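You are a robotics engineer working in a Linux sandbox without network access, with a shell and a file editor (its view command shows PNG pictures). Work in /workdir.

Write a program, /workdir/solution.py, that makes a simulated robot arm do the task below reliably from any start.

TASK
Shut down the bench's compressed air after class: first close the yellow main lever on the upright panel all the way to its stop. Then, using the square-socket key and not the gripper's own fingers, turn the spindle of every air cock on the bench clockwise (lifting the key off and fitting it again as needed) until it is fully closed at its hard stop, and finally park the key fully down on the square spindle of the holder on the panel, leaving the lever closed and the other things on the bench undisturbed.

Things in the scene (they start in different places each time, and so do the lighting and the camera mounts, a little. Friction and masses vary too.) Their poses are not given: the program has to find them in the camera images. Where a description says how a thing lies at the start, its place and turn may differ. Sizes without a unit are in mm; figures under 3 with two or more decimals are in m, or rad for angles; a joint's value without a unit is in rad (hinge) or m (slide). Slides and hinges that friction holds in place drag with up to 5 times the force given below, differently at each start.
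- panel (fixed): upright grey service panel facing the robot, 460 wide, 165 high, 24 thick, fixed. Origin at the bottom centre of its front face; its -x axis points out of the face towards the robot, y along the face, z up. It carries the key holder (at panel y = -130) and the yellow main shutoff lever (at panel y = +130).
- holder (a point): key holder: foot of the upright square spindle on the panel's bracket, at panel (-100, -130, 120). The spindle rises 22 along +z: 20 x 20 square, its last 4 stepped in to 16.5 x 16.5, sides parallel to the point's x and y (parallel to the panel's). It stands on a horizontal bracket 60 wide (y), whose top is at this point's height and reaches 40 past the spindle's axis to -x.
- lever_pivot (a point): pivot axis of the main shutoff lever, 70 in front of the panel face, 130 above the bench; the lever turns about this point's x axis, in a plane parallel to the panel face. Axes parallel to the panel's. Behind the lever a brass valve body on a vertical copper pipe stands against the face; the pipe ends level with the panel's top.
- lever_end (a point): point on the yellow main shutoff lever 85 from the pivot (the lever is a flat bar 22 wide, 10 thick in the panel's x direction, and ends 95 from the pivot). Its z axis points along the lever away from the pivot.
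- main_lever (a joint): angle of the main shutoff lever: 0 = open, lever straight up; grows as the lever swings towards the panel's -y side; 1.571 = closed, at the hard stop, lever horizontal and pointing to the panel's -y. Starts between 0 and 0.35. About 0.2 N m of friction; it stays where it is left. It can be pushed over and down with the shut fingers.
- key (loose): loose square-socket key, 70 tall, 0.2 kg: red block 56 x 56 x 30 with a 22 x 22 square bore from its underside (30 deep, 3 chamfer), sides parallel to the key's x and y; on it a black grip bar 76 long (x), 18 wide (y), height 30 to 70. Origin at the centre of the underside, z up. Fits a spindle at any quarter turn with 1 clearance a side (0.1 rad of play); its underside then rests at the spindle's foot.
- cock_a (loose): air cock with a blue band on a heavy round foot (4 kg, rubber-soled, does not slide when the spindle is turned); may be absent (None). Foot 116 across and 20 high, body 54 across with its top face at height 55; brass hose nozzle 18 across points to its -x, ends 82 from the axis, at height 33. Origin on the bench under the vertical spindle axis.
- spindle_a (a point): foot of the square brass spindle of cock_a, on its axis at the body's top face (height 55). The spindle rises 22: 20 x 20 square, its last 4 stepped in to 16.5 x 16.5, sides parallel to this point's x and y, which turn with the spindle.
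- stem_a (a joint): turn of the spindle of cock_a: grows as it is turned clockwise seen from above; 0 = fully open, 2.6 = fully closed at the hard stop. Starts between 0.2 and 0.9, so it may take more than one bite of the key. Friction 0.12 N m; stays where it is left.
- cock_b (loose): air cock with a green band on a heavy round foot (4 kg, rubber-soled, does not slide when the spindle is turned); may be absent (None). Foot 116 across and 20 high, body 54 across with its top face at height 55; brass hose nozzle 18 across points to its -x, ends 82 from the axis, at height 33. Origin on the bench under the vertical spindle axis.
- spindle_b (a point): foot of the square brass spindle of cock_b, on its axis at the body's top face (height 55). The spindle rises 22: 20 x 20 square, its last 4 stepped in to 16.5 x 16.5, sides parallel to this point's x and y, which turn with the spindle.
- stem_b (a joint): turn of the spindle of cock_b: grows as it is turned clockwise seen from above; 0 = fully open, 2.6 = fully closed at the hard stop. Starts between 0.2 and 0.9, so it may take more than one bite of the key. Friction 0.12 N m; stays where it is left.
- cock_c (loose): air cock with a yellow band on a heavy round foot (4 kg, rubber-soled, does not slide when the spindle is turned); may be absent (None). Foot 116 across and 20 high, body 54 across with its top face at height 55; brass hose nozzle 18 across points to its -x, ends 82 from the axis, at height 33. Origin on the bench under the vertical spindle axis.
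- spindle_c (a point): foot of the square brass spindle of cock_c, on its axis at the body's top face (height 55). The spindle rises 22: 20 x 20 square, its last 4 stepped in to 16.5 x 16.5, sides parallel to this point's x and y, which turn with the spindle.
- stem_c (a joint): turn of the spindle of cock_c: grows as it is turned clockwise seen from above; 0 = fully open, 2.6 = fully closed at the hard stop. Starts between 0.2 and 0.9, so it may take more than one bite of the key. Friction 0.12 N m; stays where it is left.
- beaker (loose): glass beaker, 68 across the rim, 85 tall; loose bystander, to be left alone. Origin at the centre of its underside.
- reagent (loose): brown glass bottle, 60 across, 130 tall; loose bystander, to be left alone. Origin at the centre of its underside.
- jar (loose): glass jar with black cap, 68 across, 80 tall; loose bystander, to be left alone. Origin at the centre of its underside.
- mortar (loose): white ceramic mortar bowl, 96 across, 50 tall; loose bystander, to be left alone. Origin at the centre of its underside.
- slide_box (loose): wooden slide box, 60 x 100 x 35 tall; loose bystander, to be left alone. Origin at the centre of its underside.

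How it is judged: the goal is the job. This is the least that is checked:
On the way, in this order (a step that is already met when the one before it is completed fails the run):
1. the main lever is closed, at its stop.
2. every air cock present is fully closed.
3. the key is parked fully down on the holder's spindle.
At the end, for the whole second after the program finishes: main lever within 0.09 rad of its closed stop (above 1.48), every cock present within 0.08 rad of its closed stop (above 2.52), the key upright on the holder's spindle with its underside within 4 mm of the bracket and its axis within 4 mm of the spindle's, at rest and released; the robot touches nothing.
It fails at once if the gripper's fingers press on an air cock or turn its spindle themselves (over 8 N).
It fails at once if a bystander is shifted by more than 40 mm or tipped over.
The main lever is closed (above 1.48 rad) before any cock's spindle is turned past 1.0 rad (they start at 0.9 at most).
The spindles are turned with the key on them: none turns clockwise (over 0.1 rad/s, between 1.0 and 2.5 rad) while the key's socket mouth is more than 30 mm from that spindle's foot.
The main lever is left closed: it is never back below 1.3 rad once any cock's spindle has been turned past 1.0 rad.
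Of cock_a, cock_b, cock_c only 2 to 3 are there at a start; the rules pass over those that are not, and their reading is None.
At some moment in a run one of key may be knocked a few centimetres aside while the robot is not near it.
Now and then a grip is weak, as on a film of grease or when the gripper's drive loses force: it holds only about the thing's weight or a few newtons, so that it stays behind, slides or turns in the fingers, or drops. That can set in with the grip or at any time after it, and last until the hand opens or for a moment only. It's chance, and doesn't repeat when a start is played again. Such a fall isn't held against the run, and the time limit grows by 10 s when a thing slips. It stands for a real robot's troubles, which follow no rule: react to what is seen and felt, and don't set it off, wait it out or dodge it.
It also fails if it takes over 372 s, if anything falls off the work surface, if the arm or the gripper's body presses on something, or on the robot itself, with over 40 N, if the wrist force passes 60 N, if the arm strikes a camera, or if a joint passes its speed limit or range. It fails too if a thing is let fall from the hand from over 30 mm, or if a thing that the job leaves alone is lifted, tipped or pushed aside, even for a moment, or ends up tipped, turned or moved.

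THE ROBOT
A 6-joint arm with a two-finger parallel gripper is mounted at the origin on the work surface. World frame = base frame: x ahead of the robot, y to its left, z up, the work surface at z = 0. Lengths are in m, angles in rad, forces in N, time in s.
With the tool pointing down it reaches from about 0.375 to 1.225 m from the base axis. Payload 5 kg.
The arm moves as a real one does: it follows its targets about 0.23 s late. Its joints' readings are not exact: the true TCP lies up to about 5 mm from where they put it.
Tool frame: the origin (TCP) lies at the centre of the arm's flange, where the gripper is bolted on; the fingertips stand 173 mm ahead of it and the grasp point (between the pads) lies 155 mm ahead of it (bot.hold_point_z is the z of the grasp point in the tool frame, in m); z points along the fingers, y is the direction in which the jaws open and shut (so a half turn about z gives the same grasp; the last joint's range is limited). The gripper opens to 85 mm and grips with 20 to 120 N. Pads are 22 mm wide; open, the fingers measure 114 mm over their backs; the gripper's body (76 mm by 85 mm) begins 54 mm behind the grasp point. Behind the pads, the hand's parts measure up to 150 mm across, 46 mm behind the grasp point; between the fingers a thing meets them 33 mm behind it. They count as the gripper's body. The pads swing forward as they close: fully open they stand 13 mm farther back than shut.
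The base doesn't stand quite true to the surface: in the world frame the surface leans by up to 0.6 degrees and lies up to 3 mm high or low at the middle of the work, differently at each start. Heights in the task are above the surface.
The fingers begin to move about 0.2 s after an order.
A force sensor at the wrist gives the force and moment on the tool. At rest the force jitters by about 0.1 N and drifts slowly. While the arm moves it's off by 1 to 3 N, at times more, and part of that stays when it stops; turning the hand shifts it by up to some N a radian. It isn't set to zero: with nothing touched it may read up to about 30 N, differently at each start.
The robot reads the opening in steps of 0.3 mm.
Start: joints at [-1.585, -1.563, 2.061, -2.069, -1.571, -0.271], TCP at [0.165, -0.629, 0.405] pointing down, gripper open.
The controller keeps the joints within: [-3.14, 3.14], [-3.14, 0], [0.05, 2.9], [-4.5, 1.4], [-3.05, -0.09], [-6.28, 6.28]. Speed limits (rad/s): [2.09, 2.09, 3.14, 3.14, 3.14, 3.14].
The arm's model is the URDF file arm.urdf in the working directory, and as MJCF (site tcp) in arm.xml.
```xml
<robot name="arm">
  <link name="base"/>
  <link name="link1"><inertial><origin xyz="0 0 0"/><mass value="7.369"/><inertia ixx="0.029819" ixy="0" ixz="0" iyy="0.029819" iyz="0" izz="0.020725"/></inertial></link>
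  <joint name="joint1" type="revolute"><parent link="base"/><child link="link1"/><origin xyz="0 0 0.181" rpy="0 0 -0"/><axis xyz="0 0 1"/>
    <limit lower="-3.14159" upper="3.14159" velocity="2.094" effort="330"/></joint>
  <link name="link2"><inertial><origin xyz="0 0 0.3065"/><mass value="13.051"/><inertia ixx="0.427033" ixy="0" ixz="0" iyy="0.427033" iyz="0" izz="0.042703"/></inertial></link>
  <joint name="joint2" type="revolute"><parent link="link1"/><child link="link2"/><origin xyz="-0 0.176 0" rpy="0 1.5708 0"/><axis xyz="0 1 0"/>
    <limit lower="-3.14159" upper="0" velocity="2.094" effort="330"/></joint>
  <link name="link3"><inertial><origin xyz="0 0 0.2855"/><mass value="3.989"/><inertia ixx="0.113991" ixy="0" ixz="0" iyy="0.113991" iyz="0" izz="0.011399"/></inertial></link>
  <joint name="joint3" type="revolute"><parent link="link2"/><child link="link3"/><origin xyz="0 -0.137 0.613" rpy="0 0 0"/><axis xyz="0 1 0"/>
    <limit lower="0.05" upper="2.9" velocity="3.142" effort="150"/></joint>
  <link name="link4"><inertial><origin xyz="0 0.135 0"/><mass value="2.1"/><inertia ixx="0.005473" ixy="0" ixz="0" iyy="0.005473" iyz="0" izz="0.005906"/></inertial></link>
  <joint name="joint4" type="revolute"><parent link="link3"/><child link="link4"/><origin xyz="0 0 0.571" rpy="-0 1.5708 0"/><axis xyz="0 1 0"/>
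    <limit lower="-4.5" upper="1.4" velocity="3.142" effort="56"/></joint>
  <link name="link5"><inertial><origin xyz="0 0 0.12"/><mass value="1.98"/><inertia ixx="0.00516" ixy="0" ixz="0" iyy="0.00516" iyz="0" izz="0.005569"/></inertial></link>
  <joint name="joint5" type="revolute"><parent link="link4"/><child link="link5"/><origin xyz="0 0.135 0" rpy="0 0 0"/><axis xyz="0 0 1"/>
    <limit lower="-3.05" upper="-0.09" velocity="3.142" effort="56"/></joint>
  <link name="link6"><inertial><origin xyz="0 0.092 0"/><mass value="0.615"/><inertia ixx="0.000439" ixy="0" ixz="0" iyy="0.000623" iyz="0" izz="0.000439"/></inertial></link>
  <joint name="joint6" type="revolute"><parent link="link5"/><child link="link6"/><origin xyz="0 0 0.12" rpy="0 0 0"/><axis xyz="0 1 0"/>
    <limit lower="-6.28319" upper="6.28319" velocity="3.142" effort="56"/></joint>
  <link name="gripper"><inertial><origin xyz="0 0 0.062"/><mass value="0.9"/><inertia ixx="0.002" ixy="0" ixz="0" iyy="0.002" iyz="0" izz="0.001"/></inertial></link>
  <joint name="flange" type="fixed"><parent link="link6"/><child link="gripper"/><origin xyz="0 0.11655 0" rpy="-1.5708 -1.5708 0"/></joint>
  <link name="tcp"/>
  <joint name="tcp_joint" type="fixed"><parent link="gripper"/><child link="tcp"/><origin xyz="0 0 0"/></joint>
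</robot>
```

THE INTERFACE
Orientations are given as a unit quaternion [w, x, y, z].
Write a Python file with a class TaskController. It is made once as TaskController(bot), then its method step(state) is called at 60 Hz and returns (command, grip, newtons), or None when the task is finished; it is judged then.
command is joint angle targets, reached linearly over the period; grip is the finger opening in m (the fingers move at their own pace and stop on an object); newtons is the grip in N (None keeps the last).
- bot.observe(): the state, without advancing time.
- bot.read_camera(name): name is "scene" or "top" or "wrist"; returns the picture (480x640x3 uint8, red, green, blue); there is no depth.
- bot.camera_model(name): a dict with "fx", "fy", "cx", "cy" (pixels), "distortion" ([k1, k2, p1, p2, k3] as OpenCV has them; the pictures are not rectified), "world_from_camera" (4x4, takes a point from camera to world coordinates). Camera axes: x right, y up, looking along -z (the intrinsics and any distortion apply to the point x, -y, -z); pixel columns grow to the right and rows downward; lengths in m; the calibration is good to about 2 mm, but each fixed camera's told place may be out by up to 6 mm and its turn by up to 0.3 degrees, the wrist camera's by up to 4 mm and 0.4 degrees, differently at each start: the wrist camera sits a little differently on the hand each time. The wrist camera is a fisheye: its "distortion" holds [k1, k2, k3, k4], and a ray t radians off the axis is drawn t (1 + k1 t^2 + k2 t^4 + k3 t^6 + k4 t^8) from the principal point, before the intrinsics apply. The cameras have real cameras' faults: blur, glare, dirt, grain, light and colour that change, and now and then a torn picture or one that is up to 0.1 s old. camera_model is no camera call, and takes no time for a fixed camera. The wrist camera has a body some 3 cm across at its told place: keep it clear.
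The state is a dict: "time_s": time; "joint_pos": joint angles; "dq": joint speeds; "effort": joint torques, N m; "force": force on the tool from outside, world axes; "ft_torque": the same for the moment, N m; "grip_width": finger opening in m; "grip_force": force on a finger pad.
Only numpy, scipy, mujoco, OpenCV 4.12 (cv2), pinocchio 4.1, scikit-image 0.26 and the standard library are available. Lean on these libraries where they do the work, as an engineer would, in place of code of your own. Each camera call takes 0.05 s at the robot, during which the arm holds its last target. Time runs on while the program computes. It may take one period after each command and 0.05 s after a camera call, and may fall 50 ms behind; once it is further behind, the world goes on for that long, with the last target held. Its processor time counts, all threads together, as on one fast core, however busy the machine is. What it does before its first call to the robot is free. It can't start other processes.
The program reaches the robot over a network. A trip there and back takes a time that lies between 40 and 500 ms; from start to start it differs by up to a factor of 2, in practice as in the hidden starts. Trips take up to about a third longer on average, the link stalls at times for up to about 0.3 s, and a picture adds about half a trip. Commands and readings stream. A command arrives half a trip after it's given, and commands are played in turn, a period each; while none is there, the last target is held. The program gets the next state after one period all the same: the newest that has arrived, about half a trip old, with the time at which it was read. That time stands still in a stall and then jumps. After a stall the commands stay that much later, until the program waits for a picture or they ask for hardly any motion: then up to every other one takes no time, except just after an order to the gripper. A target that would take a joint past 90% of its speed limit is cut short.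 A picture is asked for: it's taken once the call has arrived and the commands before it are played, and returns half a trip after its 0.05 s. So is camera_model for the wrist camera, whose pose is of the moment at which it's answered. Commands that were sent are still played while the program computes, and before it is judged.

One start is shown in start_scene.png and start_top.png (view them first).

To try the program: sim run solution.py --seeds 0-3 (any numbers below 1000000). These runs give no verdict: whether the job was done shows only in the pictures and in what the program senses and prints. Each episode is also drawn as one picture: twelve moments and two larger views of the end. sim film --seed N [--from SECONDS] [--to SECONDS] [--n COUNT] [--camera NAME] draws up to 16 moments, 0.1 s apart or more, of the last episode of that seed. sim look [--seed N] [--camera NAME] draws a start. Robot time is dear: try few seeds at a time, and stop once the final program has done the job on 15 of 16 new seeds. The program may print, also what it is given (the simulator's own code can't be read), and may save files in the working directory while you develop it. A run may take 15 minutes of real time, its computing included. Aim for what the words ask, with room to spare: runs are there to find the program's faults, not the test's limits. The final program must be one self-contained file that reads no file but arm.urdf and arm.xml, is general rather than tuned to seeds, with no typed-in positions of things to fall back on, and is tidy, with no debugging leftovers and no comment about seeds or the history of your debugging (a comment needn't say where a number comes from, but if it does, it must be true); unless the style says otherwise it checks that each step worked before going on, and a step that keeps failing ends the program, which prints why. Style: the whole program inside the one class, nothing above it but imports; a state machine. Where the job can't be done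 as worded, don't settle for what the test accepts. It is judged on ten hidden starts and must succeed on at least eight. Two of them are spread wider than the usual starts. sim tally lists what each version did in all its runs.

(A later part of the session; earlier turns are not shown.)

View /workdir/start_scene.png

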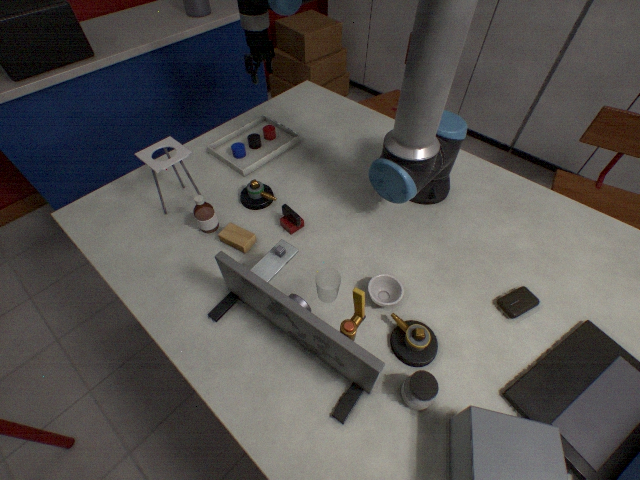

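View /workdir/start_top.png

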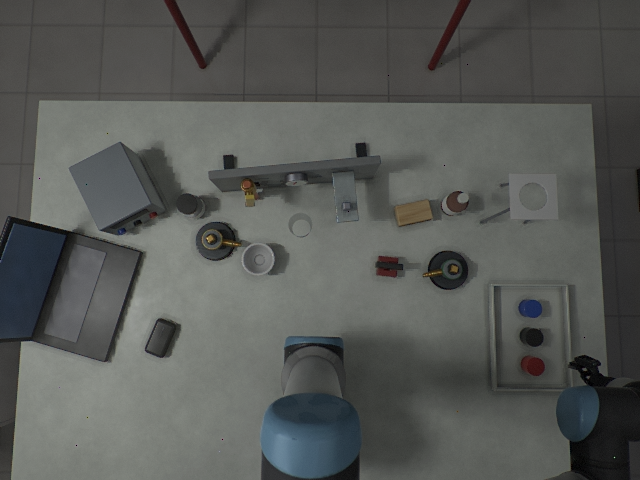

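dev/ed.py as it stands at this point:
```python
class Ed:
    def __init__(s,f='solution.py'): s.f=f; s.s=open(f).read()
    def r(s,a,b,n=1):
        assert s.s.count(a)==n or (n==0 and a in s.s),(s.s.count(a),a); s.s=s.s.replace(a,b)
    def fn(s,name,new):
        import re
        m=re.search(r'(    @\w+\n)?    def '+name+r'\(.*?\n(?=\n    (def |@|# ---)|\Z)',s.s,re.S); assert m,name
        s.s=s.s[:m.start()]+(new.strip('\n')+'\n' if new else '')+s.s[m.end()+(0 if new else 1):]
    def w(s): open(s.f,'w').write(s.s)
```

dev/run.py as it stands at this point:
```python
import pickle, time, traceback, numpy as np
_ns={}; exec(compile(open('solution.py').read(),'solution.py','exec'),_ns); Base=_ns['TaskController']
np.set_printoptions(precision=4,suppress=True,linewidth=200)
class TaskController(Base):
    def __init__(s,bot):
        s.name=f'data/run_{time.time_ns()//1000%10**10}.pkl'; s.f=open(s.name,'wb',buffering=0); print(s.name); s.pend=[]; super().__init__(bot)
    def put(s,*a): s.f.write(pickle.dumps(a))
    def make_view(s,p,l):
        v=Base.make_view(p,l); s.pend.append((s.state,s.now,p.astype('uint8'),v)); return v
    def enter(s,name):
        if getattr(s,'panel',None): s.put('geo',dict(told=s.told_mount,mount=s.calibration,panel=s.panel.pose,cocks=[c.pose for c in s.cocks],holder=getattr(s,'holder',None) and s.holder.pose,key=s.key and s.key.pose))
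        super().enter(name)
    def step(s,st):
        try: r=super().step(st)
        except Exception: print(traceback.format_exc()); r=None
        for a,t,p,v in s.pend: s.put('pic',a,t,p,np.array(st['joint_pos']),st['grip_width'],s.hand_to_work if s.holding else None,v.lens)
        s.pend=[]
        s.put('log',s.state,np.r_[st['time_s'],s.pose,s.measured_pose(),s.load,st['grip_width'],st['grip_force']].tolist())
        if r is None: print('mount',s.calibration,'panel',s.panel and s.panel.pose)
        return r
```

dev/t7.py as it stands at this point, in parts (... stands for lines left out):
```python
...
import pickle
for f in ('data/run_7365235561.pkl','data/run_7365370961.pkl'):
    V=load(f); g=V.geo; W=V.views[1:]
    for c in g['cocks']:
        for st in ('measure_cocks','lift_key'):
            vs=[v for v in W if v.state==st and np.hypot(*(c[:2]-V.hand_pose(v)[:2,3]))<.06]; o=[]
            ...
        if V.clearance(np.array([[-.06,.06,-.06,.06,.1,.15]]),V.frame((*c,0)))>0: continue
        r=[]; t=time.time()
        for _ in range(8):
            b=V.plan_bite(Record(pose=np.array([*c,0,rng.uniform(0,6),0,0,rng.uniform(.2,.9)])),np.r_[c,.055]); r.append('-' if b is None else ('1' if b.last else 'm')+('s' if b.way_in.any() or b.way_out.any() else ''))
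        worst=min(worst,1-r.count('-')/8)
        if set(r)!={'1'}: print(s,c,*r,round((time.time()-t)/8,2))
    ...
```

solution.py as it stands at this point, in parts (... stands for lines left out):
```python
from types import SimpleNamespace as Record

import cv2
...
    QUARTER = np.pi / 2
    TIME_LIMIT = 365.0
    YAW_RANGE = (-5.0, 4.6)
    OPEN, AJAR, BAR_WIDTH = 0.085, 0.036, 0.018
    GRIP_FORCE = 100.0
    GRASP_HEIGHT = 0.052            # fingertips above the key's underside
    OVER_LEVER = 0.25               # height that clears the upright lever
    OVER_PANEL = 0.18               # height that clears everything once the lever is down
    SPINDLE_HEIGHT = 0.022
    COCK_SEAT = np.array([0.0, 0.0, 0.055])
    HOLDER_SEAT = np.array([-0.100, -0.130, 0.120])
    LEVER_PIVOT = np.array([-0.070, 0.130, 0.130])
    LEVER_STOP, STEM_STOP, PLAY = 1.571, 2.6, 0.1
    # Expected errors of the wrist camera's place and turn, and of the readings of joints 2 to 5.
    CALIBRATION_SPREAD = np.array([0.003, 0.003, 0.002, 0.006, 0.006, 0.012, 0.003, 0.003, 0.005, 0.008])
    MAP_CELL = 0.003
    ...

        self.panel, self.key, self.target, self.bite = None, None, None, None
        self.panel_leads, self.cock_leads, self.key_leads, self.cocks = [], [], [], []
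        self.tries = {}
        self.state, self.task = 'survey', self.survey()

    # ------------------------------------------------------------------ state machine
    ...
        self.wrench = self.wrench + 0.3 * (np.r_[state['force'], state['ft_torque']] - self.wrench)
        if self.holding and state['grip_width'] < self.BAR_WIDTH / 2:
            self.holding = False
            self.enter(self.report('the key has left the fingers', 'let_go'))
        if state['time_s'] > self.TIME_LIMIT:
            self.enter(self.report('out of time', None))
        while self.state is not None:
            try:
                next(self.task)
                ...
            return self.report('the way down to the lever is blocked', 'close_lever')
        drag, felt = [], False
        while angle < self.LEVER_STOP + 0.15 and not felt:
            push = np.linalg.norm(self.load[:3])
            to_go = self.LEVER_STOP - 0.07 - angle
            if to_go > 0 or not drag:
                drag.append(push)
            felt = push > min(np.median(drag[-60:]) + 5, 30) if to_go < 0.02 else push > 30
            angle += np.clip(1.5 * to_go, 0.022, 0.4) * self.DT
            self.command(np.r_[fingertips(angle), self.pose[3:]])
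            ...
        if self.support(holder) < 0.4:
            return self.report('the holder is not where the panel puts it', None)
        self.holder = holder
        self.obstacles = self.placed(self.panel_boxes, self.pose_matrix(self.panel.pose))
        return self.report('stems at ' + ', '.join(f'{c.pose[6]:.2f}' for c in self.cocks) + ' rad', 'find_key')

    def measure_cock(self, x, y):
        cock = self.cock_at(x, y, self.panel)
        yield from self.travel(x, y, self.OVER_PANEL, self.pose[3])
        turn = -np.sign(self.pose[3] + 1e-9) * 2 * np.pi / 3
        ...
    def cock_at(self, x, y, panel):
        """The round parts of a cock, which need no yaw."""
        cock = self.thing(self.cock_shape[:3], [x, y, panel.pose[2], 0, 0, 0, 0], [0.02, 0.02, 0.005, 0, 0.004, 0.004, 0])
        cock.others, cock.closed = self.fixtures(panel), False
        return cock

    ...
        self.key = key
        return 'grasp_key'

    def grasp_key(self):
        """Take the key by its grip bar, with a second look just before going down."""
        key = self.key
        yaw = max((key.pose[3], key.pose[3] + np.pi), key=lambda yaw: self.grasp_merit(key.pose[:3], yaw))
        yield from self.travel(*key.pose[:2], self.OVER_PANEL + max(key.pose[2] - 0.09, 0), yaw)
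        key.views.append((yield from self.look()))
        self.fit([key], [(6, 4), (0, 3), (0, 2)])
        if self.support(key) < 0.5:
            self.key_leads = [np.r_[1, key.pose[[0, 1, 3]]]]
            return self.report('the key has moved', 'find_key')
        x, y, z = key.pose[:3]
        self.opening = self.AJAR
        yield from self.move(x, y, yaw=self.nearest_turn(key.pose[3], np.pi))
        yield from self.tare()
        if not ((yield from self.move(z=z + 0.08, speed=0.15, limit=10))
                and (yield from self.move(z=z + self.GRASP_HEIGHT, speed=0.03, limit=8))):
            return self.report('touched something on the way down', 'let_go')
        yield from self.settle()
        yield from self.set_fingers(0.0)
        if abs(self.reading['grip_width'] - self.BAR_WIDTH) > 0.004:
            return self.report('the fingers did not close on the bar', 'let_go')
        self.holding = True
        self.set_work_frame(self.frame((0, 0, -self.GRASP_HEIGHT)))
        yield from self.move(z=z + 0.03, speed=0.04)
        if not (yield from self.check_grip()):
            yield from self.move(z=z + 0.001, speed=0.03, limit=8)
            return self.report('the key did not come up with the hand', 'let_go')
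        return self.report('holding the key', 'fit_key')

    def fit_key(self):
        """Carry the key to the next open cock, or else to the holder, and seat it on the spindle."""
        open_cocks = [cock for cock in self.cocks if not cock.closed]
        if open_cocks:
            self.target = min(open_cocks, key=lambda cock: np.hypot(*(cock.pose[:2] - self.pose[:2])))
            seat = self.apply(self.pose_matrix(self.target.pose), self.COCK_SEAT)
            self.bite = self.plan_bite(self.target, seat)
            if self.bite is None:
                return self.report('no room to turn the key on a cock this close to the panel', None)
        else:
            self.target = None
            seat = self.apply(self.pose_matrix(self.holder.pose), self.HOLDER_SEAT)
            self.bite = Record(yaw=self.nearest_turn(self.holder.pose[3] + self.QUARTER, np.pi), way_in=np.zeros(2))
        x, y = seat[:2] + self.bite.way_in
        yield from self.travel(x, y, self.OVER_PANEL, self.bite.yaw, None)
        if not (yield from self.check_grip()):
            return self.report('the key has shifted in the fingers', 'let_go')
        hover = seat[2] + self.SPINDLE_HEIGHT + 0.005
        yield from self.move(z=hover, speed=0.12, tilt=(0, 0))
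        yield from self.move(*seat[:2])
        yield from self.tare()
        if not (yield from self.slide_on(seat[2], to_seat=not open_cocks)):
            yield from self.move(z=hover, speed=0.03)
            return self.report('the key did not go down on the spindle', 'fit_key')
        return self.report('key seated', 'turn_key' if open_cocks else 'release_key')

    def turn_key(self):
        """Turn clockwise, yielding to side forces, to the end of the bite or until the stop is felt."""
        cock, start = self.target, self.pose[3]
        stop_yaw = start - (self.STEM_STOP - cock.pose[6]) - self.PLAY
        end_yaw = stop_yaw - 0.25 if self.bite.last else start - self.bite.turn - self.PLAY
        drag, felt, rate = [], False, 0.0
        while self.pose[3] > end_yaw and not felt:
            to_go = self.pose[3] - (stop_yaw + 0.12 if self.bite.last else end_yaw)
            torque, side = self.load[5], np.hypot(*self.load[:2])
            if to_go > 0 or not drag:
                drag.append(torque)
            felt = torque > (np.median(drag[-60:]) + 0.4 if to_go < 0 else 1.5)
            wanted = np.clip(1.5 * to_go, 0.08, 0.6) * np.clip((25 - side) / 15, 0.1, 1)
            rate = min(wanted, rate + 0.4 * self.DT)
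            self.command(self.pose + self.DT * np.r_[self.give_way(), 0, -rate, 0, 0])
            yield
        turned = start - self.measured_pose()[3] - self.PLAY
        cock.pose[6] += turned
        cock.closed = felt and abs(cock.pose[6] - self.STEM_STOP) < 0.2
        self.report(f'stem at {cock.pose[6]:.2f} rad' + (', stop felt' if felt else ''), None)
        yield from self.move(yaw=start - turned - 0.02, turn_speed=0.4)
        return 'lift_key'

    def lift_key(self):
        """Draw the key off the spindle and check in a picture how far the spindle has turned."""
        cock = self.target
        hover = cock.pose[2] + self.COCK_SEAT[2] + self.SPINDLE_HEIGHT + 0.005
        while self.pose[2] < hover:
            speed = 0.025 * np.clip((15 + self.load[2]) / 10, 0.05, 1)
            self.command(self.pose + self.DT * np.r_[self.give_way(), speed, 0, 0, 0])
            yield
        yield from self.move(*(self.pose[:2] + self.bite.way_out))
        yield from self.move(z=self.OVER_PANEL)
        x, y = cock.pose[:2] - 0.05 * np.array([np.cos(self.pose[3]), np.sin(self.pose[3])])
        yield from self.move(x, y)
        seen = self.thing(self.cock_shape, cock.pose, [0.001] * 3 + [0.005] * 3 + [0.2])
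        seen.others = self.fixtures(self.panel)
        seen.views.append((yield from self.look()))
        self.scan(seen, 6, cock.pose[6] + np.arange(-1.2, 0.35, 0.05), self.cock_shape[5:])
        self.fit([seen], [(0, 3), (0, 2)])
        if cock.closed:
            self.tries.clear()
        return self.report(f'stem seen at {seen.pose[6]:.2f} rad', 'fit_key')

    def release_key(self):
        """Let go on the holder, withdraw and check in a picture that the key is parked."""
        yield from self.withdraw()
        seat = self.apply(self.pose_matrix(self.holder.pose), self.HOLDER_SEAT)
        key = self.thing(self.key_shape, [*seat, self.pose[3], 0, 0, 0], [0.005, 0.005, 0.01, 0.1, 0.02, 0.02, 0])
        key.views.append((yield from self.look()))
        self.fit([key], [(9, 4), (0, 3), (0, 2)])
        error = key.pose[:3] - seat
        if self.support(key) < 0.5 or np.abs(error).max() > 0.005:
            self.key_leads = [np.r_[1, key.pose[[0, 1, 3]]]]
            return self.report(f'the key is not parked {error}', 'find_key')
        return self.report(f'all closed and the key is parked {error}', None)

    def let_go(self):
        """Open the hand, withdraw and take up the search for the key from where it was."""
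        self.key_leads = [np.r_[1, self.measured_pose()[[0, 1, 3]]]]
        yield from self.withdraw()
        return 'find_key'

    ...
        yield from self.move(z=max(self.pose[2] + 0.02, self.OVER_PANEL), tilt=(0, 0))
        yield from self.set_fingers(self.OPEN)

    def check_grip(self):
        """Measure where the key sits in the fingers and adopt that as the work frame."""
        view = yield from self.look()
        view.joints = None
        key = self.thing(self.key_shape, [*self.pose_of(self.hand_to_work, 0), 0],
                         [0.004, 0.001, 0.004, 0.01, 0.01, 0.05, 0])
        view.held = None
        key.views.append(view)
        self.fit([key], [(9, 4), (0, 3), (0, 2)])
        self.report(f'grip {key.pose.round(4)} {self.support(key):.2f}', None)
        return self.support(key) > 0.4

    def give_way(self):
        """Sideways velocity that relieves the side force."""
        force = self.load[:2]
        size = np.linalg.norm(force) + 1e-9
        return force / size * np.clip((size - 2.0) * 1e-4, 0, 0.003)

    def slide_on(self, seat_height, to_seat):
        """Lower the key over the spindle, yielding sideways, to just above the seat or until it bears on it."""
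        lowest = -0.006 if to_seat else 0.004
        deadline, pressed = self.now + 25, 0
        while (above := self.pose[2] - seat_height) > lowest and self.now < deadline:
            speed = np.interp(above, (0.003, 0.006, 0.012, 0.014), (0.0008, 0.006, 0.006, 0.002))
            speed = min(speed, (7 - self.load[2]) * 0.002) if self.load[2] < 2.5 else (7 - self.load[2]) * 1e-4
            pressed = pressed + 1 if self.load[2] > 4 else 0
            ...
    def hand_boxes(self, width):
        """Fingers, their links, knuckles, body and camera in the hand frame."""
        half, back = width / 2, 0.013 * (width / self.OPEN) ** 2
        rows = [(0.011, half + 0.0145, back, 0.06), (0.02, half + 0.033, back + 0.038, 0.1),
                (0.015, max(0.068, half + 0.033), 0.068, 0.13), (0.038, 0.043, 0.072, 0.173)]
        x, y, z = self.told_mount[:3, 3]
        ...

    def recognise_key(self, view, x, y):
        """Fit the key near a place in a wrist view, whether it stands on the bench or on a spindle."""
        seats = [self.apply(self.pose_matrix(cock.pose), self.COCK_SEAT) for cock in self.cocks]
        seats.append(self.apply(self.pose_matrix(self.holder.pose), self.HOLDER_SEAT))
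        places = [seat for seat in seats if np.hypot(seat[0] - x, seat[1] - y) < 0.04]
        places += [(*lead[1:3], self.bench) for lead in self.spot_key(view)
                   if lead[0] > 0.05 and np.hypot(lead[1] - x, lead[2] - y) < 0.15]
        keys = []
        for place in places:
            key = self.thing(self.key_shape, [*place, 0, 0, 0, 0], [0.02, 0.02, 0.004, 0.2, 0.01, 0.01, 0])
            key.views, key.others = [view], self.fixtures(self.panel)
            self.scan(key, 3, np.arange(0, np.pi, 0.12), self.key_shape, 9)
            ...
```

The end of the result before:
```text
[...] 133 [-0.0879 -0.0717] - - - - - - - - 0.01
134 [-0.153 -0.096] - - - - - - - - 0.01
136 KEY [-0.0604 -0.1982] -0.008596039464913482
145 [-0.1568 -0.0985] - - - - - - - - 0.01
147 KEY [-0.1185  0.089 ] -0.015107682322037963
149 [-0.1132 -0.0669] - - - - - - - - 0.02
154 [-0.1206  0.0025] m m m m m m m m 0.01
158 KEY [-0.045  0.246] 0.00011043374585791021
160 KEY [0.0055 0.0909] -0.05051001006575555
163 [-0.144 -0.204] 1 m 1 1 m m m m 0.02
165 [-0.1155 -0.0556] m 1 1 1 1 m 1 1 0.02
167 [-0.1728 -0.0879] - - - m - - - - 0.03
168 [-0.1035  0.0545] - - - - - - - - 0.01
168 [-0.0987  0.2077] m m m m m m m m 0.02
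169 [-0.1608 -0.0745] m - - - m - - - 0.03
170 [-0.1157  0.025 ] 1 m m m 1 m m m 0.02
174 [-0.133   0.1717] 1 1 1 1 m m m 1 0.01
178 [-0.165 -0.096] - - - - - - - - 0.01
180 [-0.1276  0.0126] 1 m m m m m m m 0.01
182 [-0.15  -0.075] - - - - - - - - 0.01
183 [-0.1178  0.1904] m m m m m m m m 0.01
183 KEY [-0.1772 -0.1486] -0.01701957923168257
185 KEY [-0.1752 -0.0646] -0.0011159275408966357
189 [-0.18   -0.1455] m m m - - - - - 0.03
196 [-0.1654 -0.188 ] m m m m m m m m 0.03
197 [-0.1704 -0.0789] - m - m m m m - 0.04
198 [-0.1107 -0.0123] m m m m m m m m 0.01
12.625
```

```bash
cd /workdir; cat > dev/e3.py <<'E'
from ed import Ed
e=Ed()
e.r("OPEN, AJAR, BAR_WIDTH = 0.085, 0.036, 0.018","OPEN, AJAR, BAR_WIDTH = 0.085, 0.031, 0.018")
e.r("    SPINDLE_HEIGHT = 0.022\n","    HOVER = 0.0245                  # key's underside above a seat when it is just clear of the spindle\n    RIDE = 0.004                    # key's underside above a cock's seat while it turns\n")
e.r("1.571, 2.6, 0.1\n","1.571, 2.6, 0.11\n")
e.r("        self.tries = {}\n","        self.holder, self.obstacles, self.bench_plane = None, None, None\n        self.tries, self.slipped = {}, False\n")
e.r("""            push = np.linalg.norm(self.load[:3])
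""","""            push = self.load[:3] @ self.pose_matrix(panel.pose)[:3, :3] @ (0, np.cos(angle), np.sin(angle))
""")
e.r("felt = push > min(np.median(drag[-60:]) + 5, 30) if to_go < 0.02 else push > 30","felt = push > (min(np.median(drag[-60:]) + 6, 24) if to_go < 0.03 else 24)")
e.r("""        self.obstacles = self.placed(self.panel_boxes, self.pose_matrix(self.panel.pose))
""","""        self.obstacles = self.placed(self.panel_boxes, self.pose_matrix(self.panel.pose))
        feet = np.array([thing.pose[:3] for thing in things])
        level = 0.15 * np.eye(3)[:2]
        self.bench_plane = np.linalg.lstsq(np.r_[np.c_[feet[:, :2], np.ones(len(feet))], level], np.r_[feet[:, 2], 0, 0])[0]
""")
e.fn('bench','''
    def on_bench(self, x, y):
        return np.array([x, y, self.bench_plane @ (x, y, 1)])

    def seat_of(self, thing):
        return self.apply(self.pose_matrix(thing.pose), self.HOLDER_SEAT if thing is self.holder else self.COCK_SEAT)
''')
e.r("cock.others, cock.closed = self.fixtures(panel), False","cock.others, cock.closed, cock.stopped, cock.checked = self.fixtures(panel), False, False, True")
e.r("""        seats = [self.apply(self.pose_matrix(cock.pose), self.COCK_SEAT) for cock in self.cocks]
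        seats.append(self.apply(self.pose_matrix(self.holder.pose), self.HOLDER_SEAT))
""","""        seats = [self.seat_of(thing) for thing in (*self.cocks, self.holder)]
""")
e.r("[(*lead[1:3], self.bench) for","[self.on_bench(*lead[1:3]) for")
e.r("[0.02, 0.02, 0.004, 0.2, 0.01, 0.01, 0]","[0.02, 0.02, 0.001, 0.2, 0.01, 0.01, 0]")
e.fn('grasp_key','''
    def grasp_key(self):
        """Take the key by its grip bar, with a second look just before going down."""
        key = self.key
        yaw = max((key.pose[3], key.pose[3] + np.pi), key=lambda yaw: self.grasp_merit(key.pose[:3], yaw))
        yield from self.travel(*key.pose[:2], self.OVER_PANEL + max(key.pose[2] - 0.09, 0), yaw)
        key.views = [(yield from self.look())]
        self.fit([key], [(6, 4), (0, 3), (0, 2)])
        if self.support(key) < 0.5:
            self.key_leads = [np.r_[1, key.pose[[0, 1, 3]]]]
            return self.report('the key has moved', 'find_key')
        x, y, z = key.pose[:3]
        self.opening = self.AJAR
        yield from self.move(x, y, yaw=self.nearest_turn(key.pose[3], np.pi))
        yield from self.tare()
        if not ((yield from self.move(z=z + 0.08, speed=0.15, limit=10))
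                and (yield from self.move(z=z + self.GRASP_HEIGHT, speed=0.03, limit=8))):
            return self.report('touched something on the way down', 'let_go')
        yield from self.settle()
        yield from self.set_fingers(0.0)
        if abs(self.reading['grip_width'] - self.BAR_WIDTH) > 0.004:
            return self.report('the fingers did not close on the bar', 'let_go')
        self.holding, self.slipped = True, False
        self.set_work_frame(self.frame((0, 0, -self.GRASP_HEIGHT)))
        self.rest_height = z
        return 'lift_key'
''')
e.fn('lift_key','''
    def lift_key(self):
        """Raise the key a little, check that it has come along, and take it up clear of the panel."""
        hover = self.rest_height + self.HOVER
        while self.pose[2] < hover:
            speed = min(0.025 * np.clip((15 + self.load[2]) / 10, 0.05, 1), 0.003 + 3 * (hover - self.pose[2]))
            self.command(self.pose + self.DT * np.r_[self.give_way(), speed, 0, 0, 0])
            yield
        if not (yield from self.check_grip()) or self.slipped:
            yield from self.slide_on(self.rest_height, to_seat=True)
            return self.report('weak grip: taking the key afresh', 'let_go')
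        way_out = next((way for margin in (0.012, 0.004, 0.0)
                        if (way := self.way_up(self.loaded_hand(), self.pose_matrix(self.pose), margin)) is not None), 0)
        yield from self.move(*(self.pose[:2] + way_out), speed=0.02)
        yield from self.move(z=self.OVER_PANEL)
        return 'fit_key' if all(cock.checked for cock in self.cocks) else 'check_cock'

    def check_cock(self):
        """See how far the spindle has really turned; it counts as closed if the stop was also felt."""
        cock = self.target
        yield from self.travel(*(cock.pose[:2] - 0.05 * np.array([np.cos(self.pose[3]), np.sin(self.pose[3])])),
                               self.OVER_PANEL, self.pose[3])
        seen = self.thing(self.cock_shape, cock.pose, [0.001] * 3 + [0.02, 0.004, 0.004, 0.2])
        seen.others = self.fixtures(self.panel)
        seen.views.append((yield from self.look()))
        self.scan(seen, 6, min(cock.pose[6], self.STEM_STOP) + np.arange(-1.3, 0.3, 0.05), self.cock_shape[5:])
        self.fit([seen], [(0, 3), (0, 2)])
        expected = cock.pose[6]
        cock.pose[[3, 6]] = seen.pose[[3, 6]]
        if abs(expected - seen.pose[6]) < 0.12:
            cock.pose[6] = (expected + seen.pose[6]) / 2
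        cock.checked, cock.closed = True, cock.stopped and abs(seen.pose[6] - self.STEM_STOP) < 0.22
        if cock.closed:
            self.tries.clear()
        elif cock.pose[6] > self.STEM_STOP + 0.15:
            cock.pose[6] -= self.QUARTER
        return self.report(f'stem seen at {seen.pose[6]:.2f} rad' + (', closed' if cock.closed else ''), 'fit_key')
''')
e.fn('fit_key','''
    def fit_key(self):
        """Carry the key to the next open cock, or else to the holder, and slide it onto the spindle."""
        self.target = min((cock for cock in self.cocks if not cock.closed), default=self.holder,
                          key=lambda cock: np.hypot(*(cock.pose[:2] - self.pose[:2])))
        seat, parking = self.seat_of(self.target), self.target is self.holder
        if parking:
            self.bite = Record(yaw=self.nearest_turn(self.holder.pose[3] + self.QUARTER, np.pi), way_in=np.zeros(2))
        else:
            self.bite = self.plan_bite(self.target, seat)
        if self.bite is None:
            return self.report('no room to turn the key on a cock this close to the panel', None)
        yield from self.travel(*(seat[:2] + self.bite.way_in), self.OVER_PANEL, self.bite.yaw, None)
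        if not (yield from self.check_grip()):
            return self.report('the key has shifted in the fingers', 'let_go')
        hover = seat[2] + self.HOVER
        yield from self.move(*(seat[:2] + self.bite.way_in), tilt=(0, 0))
        yield from self.move(z=hover + 0.003 * (not self.bite.way_in.any()), speed=0.12)
        yield from self.tare()
        self.rest_height = seat[2]
        if not ((yield from self.move(*seat[:2], speed=0.008, limit=6))
                and (yield from self.slide_on(seat[2], to_seat=parking or self.slipped))):
            return self.report('the key did not go down on the spindle', 'lift_key')
        if parking:
            return 'release_key'
        return self.report('weak grip: taking the key afresh', 'let_go') if self.slipped else 'turn_key'
''')
e.fn('turn_key','''
    def turn_key(self):
        """Turn clockwise, yielding to side forces, to the end of the bite or until the stop is felt."""
        cock, start, stem = self.target, self.pose[3], self.target.pose[6]
        stop_yaw = start - max(self.STEM_STOP - stem, 0) - self.PLAY
        end_yaw = stop_yaw - 0.3 if self.bite.last else start - self.bite.turn - self.PLAY
        slow_yaw = max(stop_yaw + 0.06, end_yaw)
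        cock.checked, cock.stopped = False, False
        drag, limit, rate = [], 0.95, 0.0
        while self.pose[3] > end_yaw and not cock.stopped and not self.slipped:
            to_go, side = self.pose[3] - slow_yaw, np.hypot(*self.load[:2])
            if to_go > 0 and start - self.pose[3] > 0.6:
                drag.append(self.load[5])
                limit = np.median(drag[-90:]) + 0.4
            cock.stopped = self.load[5] > limit
            cock.pose[6] = stem + max(start - self.measured_pose()[3] - self.PLAY, 0)
            wanted = np.clip(1.5 * to_go, 0.1, 0.6) * np.clip((25 - side) / 15, 0.1, 1)
            rate = min(wanted, rate + 0.4 * self.DT)
            self.command(self.pose + self.DT * np.r_[self.give_way(), 0, -rate, 0, 0])
            yield
        if not cock.stopped:
            yield from self.settle()
        reached = self.measured_pose()[3]
        cock.pose[6] = stem + max(start - reached - self.PLAY, 0)
        yield from self.move(yaw=min(reached + self.PLAY, start), turn_speed=0.4)
        if self.slipped:
            cock.stopped = False
            return self.report('the key gives in the fingers', 'let_go')
        return self.report(f'turned to {cock.pose[6]:.2f} rad' + (', stop felt' if cock.stopped else ''), 'lift_key')
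''')
e.r("""            self.enter(self.report('the key has left the fingers', 'let_go'))
""","""            self.enter(self.report('the key has left the fingers', 'let_go'))
        if self.holding and (state['grip_force'] < self.GRIP_FORCE / 4 or state['grip_width'] > self.BAR_WIDTH + 0.003):
            self.slipped = True
""")
e.fn('check_grip','''
    def check_grip(self):
        """See where the key sits in the fingers and make that the work frame; False if it is not there."""
        view = yield from self.look()
        view.joints, view.held = None, None
        key = self.thing(self.key_shape, [*self.pose_of(self.hand_to_work, 0), 0], [0.003, 0.0005, 0.003, 0.005, 0.003, 0.02, 0])
        key.views.append(view)
        self.fit([key], [(0, 4), (0, 3), (0, 2)])
        if self.support(key) < 0.7:
            key.spread[[0, 2, 5]] = 0.01, 0.01, 0.2
            self.fit([key], [(18, 6), (6, 5), (0, 4), (0, 3), (0, 2)])
        self.report(f'grip {key.pose.round(4)} {self.support(key):.2f}', None)
        if self.support(key) < 0.5:
            return False
        moved = np.abs(key.pose - key.guess)
        self.slipped |= max(moved[0], moved[2]) > 0.005 or moved[5] > 0.08
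        self.set_work_frame(self.frame(key.pose[:3], (0, key.pose[5] * (abs(key.pose[5]) > 0.03), 0)))
        return True
''')
e.r("lowest = -0.006 if to_seat else 0.004","lowest = -0.006 if to_seat else self.RIDE")
e.r("(0.003, 0.006, 0.012, 0.014), (0.0008, 0.006, 0.006, 0.002)","(0.002, 0.006, 0.012, 0.014), (0.001, 0.006, 0.006, 0.002)")
e.r("rows = [(0.011, half + 0.0145, back, 0.06),","rows = [(0.011, half + 0.01, back, 0.06), (0.011, half + 0.0145, back + 0.016, 0.06),\n               ")
e.fn('plan_bite','''
    def loaded_hand(self):
        """The key and the hand on it, as boxes in the key's frame."""
        return np.r_[self.key_boxes, self.hand_boxes(self.BAR_WIDTH) - np.repeat(self.hand_to_work[:3, 3], 2)]

    def way_up(self, boxes, T, margin):
        """The shortest sideways step after which boxes at T can go straight up, if there is one."""
        column = self.swept_up(boxes, 0.2)
        steps = [np.zeros(2)] + [r * np.array([np.cos(a), np.sin(a)]) for r in (0.005, 0.01, 0.016, 0.022)
                                 for a in np.arange(12) * np.pi / 6]
        return next((step for step in steps if self.clearance(column, self.frame((*step, 0)) @ T) > margin), None)

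    def plan_bite(self, cock, seat):
        """First of the fewest bites that close the cock without the key or the hand meeting the panel."""
        count = 192
        step, boxes = 2 * np.pi / count, self.loaded_hand()
        yaws = cock.pose[3] - cock.pose[6] - step * np.arange(count)
        riding = [self.frame(seat + (0, 0, self.RIDE), (0, 0, yaw)) for yaw in yaws]
        turning = np.array([self.clearance(boxes, T) for T in riding])
        lifting = np.array([self.clearance(self.swept_up(boxes, self.HOVER - self.RIDE), T) for T in riding])
        goal, lead = max(round((self.STEM_STOP - cock.pose[6]) / step), 0), round(self.PLAY / step)
        for margin in (0.012, 0.006, 0.004, 0.0025, 0.001):
            @functools.cache
            def way_in(i):
                if lifting[i] > margin:
                    return self.way_up(boxes, self.frame(seat + (0, 0, self.HOVER), (0, 0, yaws[i])), max(margin, 0.005))
                return None

            first_bites, frontier = {0: None}, [0]
            for done in frontier:
                for first in sorted(np.arange(done, done + count, count // 4) % count,
                                    key=lambda i: abs(self.fitting_turn(yaws[i]) - self.pose[3])):
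                    free = np.argmax(np.r_[np.roll(turning, -first) < margin, True]) - 1 - lead
                    for steps in range(min(free, goal - done), -1, -1):
                        last = done + steps == goal
                        if (steps + 2 > free if last else done + steps in first_bites or goal - done - steps < 5):
                            continue
                        if way_in(first) is None or way_in((first + steps) % count) is None:
                            continue
                        bite = first_bites[done] or Record(yaw=self.fitting_turn(yaws[first]), turn=steps * step,
                                                           last=last, way_in=way_in(first), margin=margin)
                        if last:
                            return bite
                        first_bites[done + steps] = bite
                        frontier.append(done + steps)
        return None
''')
e.r("from types import","import functools\nfrom types import")
e.r("        seat = self.apply(self.pose_matrix(self.holder.pose), self.HOLDER_SEAT)\n        key =","        seat = self.seat_of(self.holder)\n        key =")
e.r("        yield from self.travel(*(seat[:2] + self.bite.way_in), self.OVER","        self.report(f'{self.bite}', None)\n        yield from self.travel(*(seat[:2] + self.bite.way_in), self.OVER")
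e.w()
e=Ed('dev/t7.py'); e.r("for c in g['cocks']:","for c in []:"); e.r(" or b.way_out.any()",""); e.r("else ''))","else '')+f'{b.margin*1e3:.0f}')"); e.r("!={'1'}","-{'112','16','14'}"); e.w()
E
python dev/e3.py; OMP_NUM_THREADS=1 python dev/t7.py; sim run dev/run.py --seeds 1,102,128,169 
```

```text
100 KEY [-0.174 -0.12 ] 0.004000000000000031
102 [-0.106   0.0364] ms2 ms2 ms2 ms1 ms2 ms2 ms2 ms2 0.11
104 [-0.0877  0.0413] - - - - - - - - 0.02
104 [-0.1569 -0.21  ] m12 112 16 m12 112 112 112 112 0.04
109 [-0.1853 -0.0725] 112 112 16 m12 112 112 m12 m12 0.04
109 KEY [-0.0753 -0.0097] -0.016663849816234255
113 [-0.0974  0.0299] - - - - - - - - 0.03
114 [-0.1178  0.0235] m6 16 m6 m6 ms6 m6 1s6 m6 0.04
116 [-0.127   0.0244] m12 m12 m12 m12 16 m12 m12 16 0.03
118 [-0.1179  0.0726] m6 m6 ms6 m6 ms6 ms6 ms6 m6 0.04
118 KEY [-0.087  -0.0994] -0.027668096885813176
119 [-0.1276  0.181 ] 112 112 112 112 112 112 m12 m12 0.02
122 [-0.12   0.039] m6 m6 16 1s6 m6 16 m6 m6 0.02
125 [-0.1773 -0.1087] m2 m2 m2 ms2 ms2 m2 ms2 ms2 0.08
128 [-0.0904  0.0018] m6 ms6 m6 ms6 ms6 ms6 m6 m6 0.07
131 KEY [-0.1739 -0.1929] 0.0044655575195994696
133 [-0.0879 -0.0717] - - - - - - - - 0.08
134 [-0.153 -0.096] - - - - - - - - 0.03
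136 KEY [-0.0604 -0.1982] -0.008596039464913482
145 [-0.1568 -0.0985] - - - - - - - - 0.02
147 KEY [-0.1185  0.089 ] -0.015107682322037963
149 [-0.1132 -0.0669] - - - - - - - - 0.11
154 [-0.1206  0.0025] m12 m12 m12 m12 m12 m12 m12 m12 0.04
158 KEY [-0.045  0.246] 0.00011043374585791021
160 KEY [0.0055 0.0909] -0.05051001006575555
163 [-0.144 -0.204] 1s4 m6 14 m6 m6 m6 m6 m6 0.05
165 [-0.1155 -0.0556] m6 1s4 1s4 1s4 1s4 m6 1s4 1s4 0.03
167 [-0.1728 -0.0879] m2 ms2 ms2 m2 ms2 ms2 ms2 1s2 0.08
168 [-0.1035  0.0545] - - - - - - - - 0.04
169 [-0.1608 -0.0745] ms2 1s2 ms2 ms2 ms2 1s2 ms2 ms2 0.06
170 [-0.1157  0.025 ] ms6 m6 m6 ms6 ms6 m6 m6 m6 0.04
174 [-0.133   0.1717] m12 112 112 112 m12 m12 m12 112 0.03
178 [-0.165 -0.096] ms1 ms1 ms1 ms1 ms1 ms1 ms1 ms1 0.16
180 [-0.1276  0.0126] 112 m12 m12 m12 m12 m12 m12 m12 0.03
182 [-0.15  -0.075] ms2 ms2 ms2 ms2 ms2 ms2 ms2 ms2 0.06
183 [-0.1178  0.1904] 112 112 m12 m12 112 112 m12 112 0.02
183 KEY [-0.1772 -0.1486] -0.01701957923168257
185 KEY [-0.1752 -0.0646] -0.0011159275408966357
189 [-0.18   -0.1455] ms2 ms2 m2 ms2 m2 ms2 ms2 ms2 0.04
196 [-0.1654 -0.188 ] m4 m4 ms2 m4 ms2 m4 ms2 m4 0.04
197 [-0.1704 -0.0789] ms2 m4 m2 m4 ms2 ms2 m4 1s2 0.05
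198 [-0.1107 -0.0123] m12 m12 m12 m12 m12 m12 m12 m12 0.03
7.0
seed 1: ran (218.42 s, 5.03 s of it while the program computed)
  peaks (forces smoothed over 0.04 s; joint_speed as a share of its limit): {'wrist_N': 32.54, 'joint_speed': 0.63}
  printed:
    data/run_7843261446.pkl
    [ 14.3 s] measure_panel: lever at 0.17 rad
    [ 30.5 s] close_lever: stop felt at 1.56 rad, lever seen at 1.50 rad
    [ 52.7 s] measure_cocks: stems at 0.72, 0.90 rad
    [ 67.2 s] lift_key: grip [-0.0019  0.0001 -0.0526 -0.0009 -0.0001 -0.0034  0.    ] 0.88
    [ 68.2 s] fit_key: namespace(yaw=np.float64(-0.19385558505286793), turn=1.6689710972195775, last=False, way_in=array([-0.0139,  0.008 ]), margin=0.0025)
    [ 72.6 s] fit_key: grip [-0.0018  0.0002 -0.0521 -0.0001 -0.0004  0.0034  0.    ] 0.86
    [ 85.3 s] fit_key: above 0.0039
    [ 91.8 s] turn_key: turned to 2.39 rad
    [ 93.8 s] lift_key: grip [-0.0014  0.0004 -0.0517  0.0009 -0.0005  0.0049  0.    ] 0.91
    [ 98.0 s] check_cock: stem seen at 2.29 rad
    [ 98.0 s] fit_key: namespace(yaw=np.float64(2.9074665297751485), turn=0.2617993877991494, last=True, way_in=array([-0.0139,  0.008 ]), margin=0.004)
    [102.8 s] fit_key: grip [-0.0015  0.0004 -0.0514  0.0014 -0.0005  0.0027  0.    ] 0.75
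    [115.3 s] fit_key: above 0.0039
    [122.6 s] turn_key: turned to 2.90 rad
    [124.6 s] lift_key: grip [-0.0011  0.0002 -0.0509  0.0024  0.0008 -0.0029  0.    ] 0.76
    [128.3 s] check_cock: stem seen at 1.29 rad
    [128.3 s] fit_key: namespace(yaw=np.float64(2.391233958495039), turn=1.112647398146385, last=False, way_in=array([-0.0043, -0.0025]), margin=0.0025)
    [130.0 s] fit_key: grip [-0.0014  0.0001 -0.0513  0.0021  0.0008 -0.0013  0.    ] 0.73
    [140.4 s] fit_key: above 0.0039
    [145.9 s] turn_key: turned to 2.40 rad
    [148.0 s] lift_key: grip [ 0.      0.0002 -0.0518 -0.0006 -0.0001 -0.0315  0.    ] 0.55
    [152.1 s] check_cock: stem seen at 2.21 rad
    [152.1 s] fit_key: namespace(yaw=np.float64(-0.10215364700693019), turn=0.39269908169872414, last=True, way_in=array([-0.016,  0.   ]), margin=0.0025)
    [154.6 s] fit_key: grip [-0.0012  0.0002 -0.0523  0.0003 -0.0004 -0.0142  0.    ] 0.84
    [167.1 s] fit_key: above 0.0039
    [174.6 s] turn_key: turned to 2.90 rad
    [176.7 s] lift_key: grip [-0.0011  0.0003 -0.052  -0.0007 -0.0002 -0.0068  0.    ] 0.80
    [180.2 s] check_cock: stem seen at 1.38 rad
    [180.2 s] fit_key: namespace(yaw=np.float64(-0.8387798341548929), turn=1.014472627721704, last=False, way_in=array([-0.005,  0.   ]), margin=0.0025)
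    [181.9 s] fit_key: grip [-0.0018  0.0003 -0.0523 -0.0001  0.0003  0.0042  0.    ] 0.90
    [195.1 s] fit_key: above 0.0149
    [195.1 s] fit_key: the key did not go down on the spindle
    [196.6 s] lift_key: grip [-0.001   0.0003 -0.0519 -0.001  -0.0001 -0.0069  0.    ] 0.80
    [198.6 s] fit_key: namespace(yaw=np.float64(-0.8387798341548929), turn=1.014472627721704, last=False, way_in=array([-0.005,  0.   ]), margin=0.0025)
    [200.1 s] fit_key: grip [-0.0017  0.0003 -0.0523  0.0001  0.0003  0.0032  0.    ] 0.87
    [213.4 s] fit_key: above 0.0147
    [213.4 s] fit_key: the key did not go down on the spindle
    [214.9 s] lift_key: grip [-0.0011  0.0003 -0.0519 -0.001  -0.     -0.006   0.    ] 0.76
    [216.9 s] lift_key: giving up: fit_key keeps failing
    mount [ 0.0012  0.0029  0.0003 -0.0009 -0.004   0.009   0.0026 -0.0005  0.0011 -0.0067] panel [ 0.6436  0.0585 -0.0019 -0.0022  0.0007 -0.0022  0.2   ]
seed 102: ran (106.55 s, 6.42 s of it while the program computed)
  peaks (forces smoothed over 0.04 s; joint_speed as a share of its limit): {'wrist_N': 19.2, 'joint_speed': 0.62}
  printed:
    data/run_7842960967.pkl
    [ 14.9 s] measure_panel: lever at 0.02 rad
    [ 31.7 s] close_lever: stop felt at 1.55 rad, lever seen at 1.53 rad
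    [ 62.0 s] measure_cocks: stems at 0.23, 0.62, 0.70 rad
    [ 77.9 s] lift_key: grip [-0.0011  0.     -0.0545 -0.0001 -0.0014  0.0019  0.    ] 0.95
    [ 78.9 s] fit_key: namespace(yaw=np.float64(4.228613505586071), turn=1.8980455615438332, last=True, way_in=array([0., 0.]), margin=0.012)
    [ 81.0 s] fit_key: grip [-0.0013 -0.     -0.0555  0.0007 -0.001   0.0011  0.    ] 0.86
    [ 92.0 s] fit_key: above 0.0039
    [100.3 s] turn_key: turned to 2.72 rad, stop felt
    [102.5 s] lift_key: grip [-0.0016  0.     -0.0568 -0.     -0.0007  0.0038  0.    ] 0.79
    [105.1 s] check_cock: stem seen at 2.62 rad, closed
    [105.1 s] fit_key: no room to turn the key on a cock this close to the panel
    mount [-0.0002 -0.0006  0.0016 -0.0024  0.001   0.0086  0.0044 -0.0026  0.0032 -0.0085] panel [ 0.6926  0.0418 -0.0039  0.024   0.006  -0.0004  0.    ]
seed 128: ran (215.63 s, 4.87 s of it while the program computed)
  peaks (forces smoothed over 0.04 s; joint_speed as a share of its limit): {'wrist_N': 19.32, 'joint_speed': 0.75}
  printed:
    data/run_7843134685.pkl
    [ 13.5 s] measure_panel: lever at 0.06 rad
    [ 30.0 s] close_lever: stop felt at 1.56 rad, lever seen at 1.54 rad
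    [ 54.4 s] measure_cocks: stems at 0.37, 0.22 rad
    [ 67.1 s] lift_key: grip [-0.0018 -0.0001 -0.0548  0.0002 -0.0012  0.0011  0.    ] 0.92
    [ 68.1 s] fit_key: namespace(yaw=np.float64(-1.5402366318820433), turn=2.3889194136672383, last=True, way_in=array([0., 0.]), margin=0.012)
    [ 70.3 s] fit_key: grip [-0.0018 -0.0001 -0.0552  0.0004 -0.0007 -0.002   0.    ] 0.94
    [ 81.3 s] fit_key: above 0.0039
    [ 89.8 s] turn_key: turned to 2.68 rad, stop felt
    [ 91.9 s] lift_key: grip [-0.0017 -0.     -0.0557 -0.0007 -0.0013 -0.0083  0.    ] 0.80
    [ 94.2 s] check_cock: stem seen at 2.64 rad, closed
    [ 94.2 s] fit_key: namespace(yaw=np.float64(-0.19647688083568635), turn=1.1453723216212786, last=False, way_in=array([0., 0.]), margin=0.006)
    [ 98.5 s] fit_key: grip [-0.002  -0.0001 -0.0557 -0.0006 -0.0008  0.0008  0.    ] 0.94
    [109.9 s] fit_key: above 0.0040
    [115.5 s] turn_key: turned to 1.51 rad
    [117.4 s] lift_key: grip [-0.0013  0.0001 -0.0547  0.0001 -0.001  -0.0021  0.    ] 0.89
    [121.0 s] check_cock: stem seen at 1.50 rad
    [121.0 s] fit_key: namespace(yaw=np.float64(0.22538446600321027), turn=1.0799224746714913, last=True, way_in=array([-0.   , -0.005]), margin=0.006)
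    [123.4 s] fit_key: grip [-0.0021  0.     -0.0553 -0.0007 -0.0005  0.0031  0.    ] 0.84
    [137.1 s] fit_key: above 0.0138
    [137.1 s] fit_key: the key did not go down on the spindle
    [138.6 s] lift_key: grip [-0.0017  0.0001 -0.055  -0.0012 -0.0006 -0.0009  0.    ] 0.85
    [140.6 s] fit_key: namespace(yaw=np.float64(0.22538446600321027), turn=1.0799224746714913, last=True, way_in=array([-0.   , -0.005]), margin=0.006)
    [141.8 s] fit_key: grip [-0.002   0.     -0.0553 -0.0007 -0.0004  0.0026  0.    ] 0.84
    [155.5 s] fit_key: above 0.0137
    [155.5 s] fit_key: the key did not go down on the spindle
    [156.9 s] lift_key: grip [-0.0017  0.0001 -0.0549 -0.0011 -0.0006 -0.0016  0.    ] 0.85
    [158.9 s] fit_key: namespace(yaw=np.float64(0.22538446600321027), turn=1.0799224746714913, last=True, way_in=array([-0.   , -0.005]), margin=0.006)
    [160.1 s] fit_key: grip [-0.0021 -0.     -0.0554 -0.0008 -0.0004  0.0029  0.    ] 0.84
    [173.8 s] fit_key: above 0.0137
    [173.8 s] fit_key: the key did not go down on the spindle
    [175.3 s] lift_key: grip [-0.0017  0.0001 -0.0549 -0.0011 -0.0007 -0.0011  0.    ] 0.85
    [177.3 s] fit_key: namespace(yaw=np.float64(0.22538446600321027), turn=1.0799224746714913, last=True, way_in=array([-0.   , -0.005]), margin=0.006)
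    [178.5 s] fit_key: grip [-0.0021  0.     -0.0554 -0.0008 -0.0004  0.0034  0.    ] 0.84
    [192.2 s] fit_key: above 0.0137
    [192.2 s] fit_key: the key did not go down on the spindle
    [193.7 s] lift_key: grip [-0.0016  0.0001 -0.055  -0.0012 -0.0007 -0.0023  0.    ] 0.85
    [195.7 s] fit_key: namespace(yaw=np.float64(0.22538446600321027), turn=1.0799224746714913, last=True, way_in=array([-0.   , -0.005]), margin=0.006)
    [197.0 s] fit_key: grip [-0.0021 -0.     -0.0554 -0.0008 -0.0004  0.0032  0.    ] 0.84
    [210.7 s] fit_key: above 0.0137
    [210.7 s] fit_key: the key did not go down on the spindle
    [212.2 s] lift_key: grip [-0.0017  0.0001 -0.055  -0.0011 -0.0007 -0.0017  0.    ] 0.86
    [214.2 s] lift_key: giving up: fit_key keeps failing
    mount [-0.0042 -0.0015 -0.0005 -0.003  -0.006   0.014   0.0008 -0.0021  0.0041 -0.0088] panel [ 0.6128 -0.058  -0.0006  0.1142  0.0024  0.0097  0.05  ]
seed 169: ran (161.29 s, 4.83 s of it while the program computed)
  peaks (forces smoothed over 0.04 s; joint_speed as a share of its limit): {'wrist_N': 31.25, 'joint_speed': 0.62}
  printed:
    data/run_7843000400.pkl
    [ 13.6 s] measure_panel: lever at 0.05 rad
    [ 31.0 s] close_lever: stop felt at 1.58 rad, lever seen at 1.54 rad
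    [ 53.5 s] measure_cocks: stems at 0.69, 0.30 rad
    [ 68.2 s] lift_key: grip [-0.0002  0.0003 -0.0521 -0.001  -0.0003 -0.0089  0.    ] 0.95
    [ 69.2 s] fit_key: namespace(yaw=np.float64(-1.7413788265022103), turn=1.7344209441693648, last=False, way_in=array([-0.0025,  0.0043]), margin=0.001)
    [ 71.8 s] fit_key: grip [-0.0002  0.0004 -0.0522 -0.0006 -0.0013 -0.0043  0.    ] 0.95
    [ 82.2 s] fit_key: above 0.0039
    [ 88.4 s] turn_key: turned to 2.43 rad
    [ 90.2 s] lift_key: grip [ 0.0003  0.0004 -0.051   0.0007 -0.0002 -0.0105  0.    ] 0.83
    [ 93.6 s] check_cock: stem seen at 2.39 rad
    [ 93.6 s] fit_key: namespace(yaw=np.float64(-1.8824361560299536), turn=0.19634954084936207, last=True, way_in=array([0.   , 0.005]), margin=0.004)
    [ 96.0 s] fit_key: grip [-0.0002  0.0004 -0.0518 -0.0004 -0.0012 -0.0037  0.    ] 0.89
    [106.4 s] fit_key: above 0.0039
    [110.8 s] turn_key: turned to 2.71 rad, stop felt
    [112.7 s] lift_key: grip [ 0.0002  0.0005 -0.052  -0.0012 -0.0015 -0.0082  0.    ] 0.92
    [115.4 s] check_cock: stem seen at 2.67 rad, closed
    [115.4 s] fit_key: namespace(yaw=np.float64(-1.793825411341866), turn=2.290744643242557, last=True, way_in=array([0., 0.]), margin=0.012)
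    [117.9 s] fit_key: grip [-0.0005  0.0004 -0.0529 -0.0019 -0.0012 -0.0039  0.    ] 0.91
    [128.9 s] fit_key: above 0.0039
    [137.0 s] turn_key: turned to 2.67 rad, stop felt
    [138.9 s] lift_key: grip [-0.0007  0.0004 -0.0542 -0.0019 -0.0009 -0.0021  0.    ] 0.84
    [141.2 s] check_cock: stem seen at 2.56 rad, closed
    [141.2 s] fit_key: namespace(yaw=np.float64(-4.637131601948132), way_in=array([0., 0.]))
    [144.0 s] fit_key: grip [ 0.      0.0004 -0.0524 -0.0011 -0.0012 -0.012   0.    ] 0.94
    [157.4 s] fit_key: above 0.0001
    [159.9 s] release_key: all closed and the key is parked [ 0.0007 -0.0006 -0.0016]
    mount [ 0.      0.0012  0.0005 -0.0017 -0.0055  0.0129  0.001  -0.0004 -0.0005 -0.0069] panel [ 0.7253 -0.0038 -0.0019  0.0751  0.0018 -0.0015  0.05  ]
seed 1 drawn, picture: /workdir/pics/film_25_1.png
seed 102 drawn, picture: /workdir/pics/film_25_102.png
seed 128 drawn, picture: /workdir/pics/film_25_128.png
seed 169 drawn, picture: /workdir/pics/film_25_169.png
4 run
```

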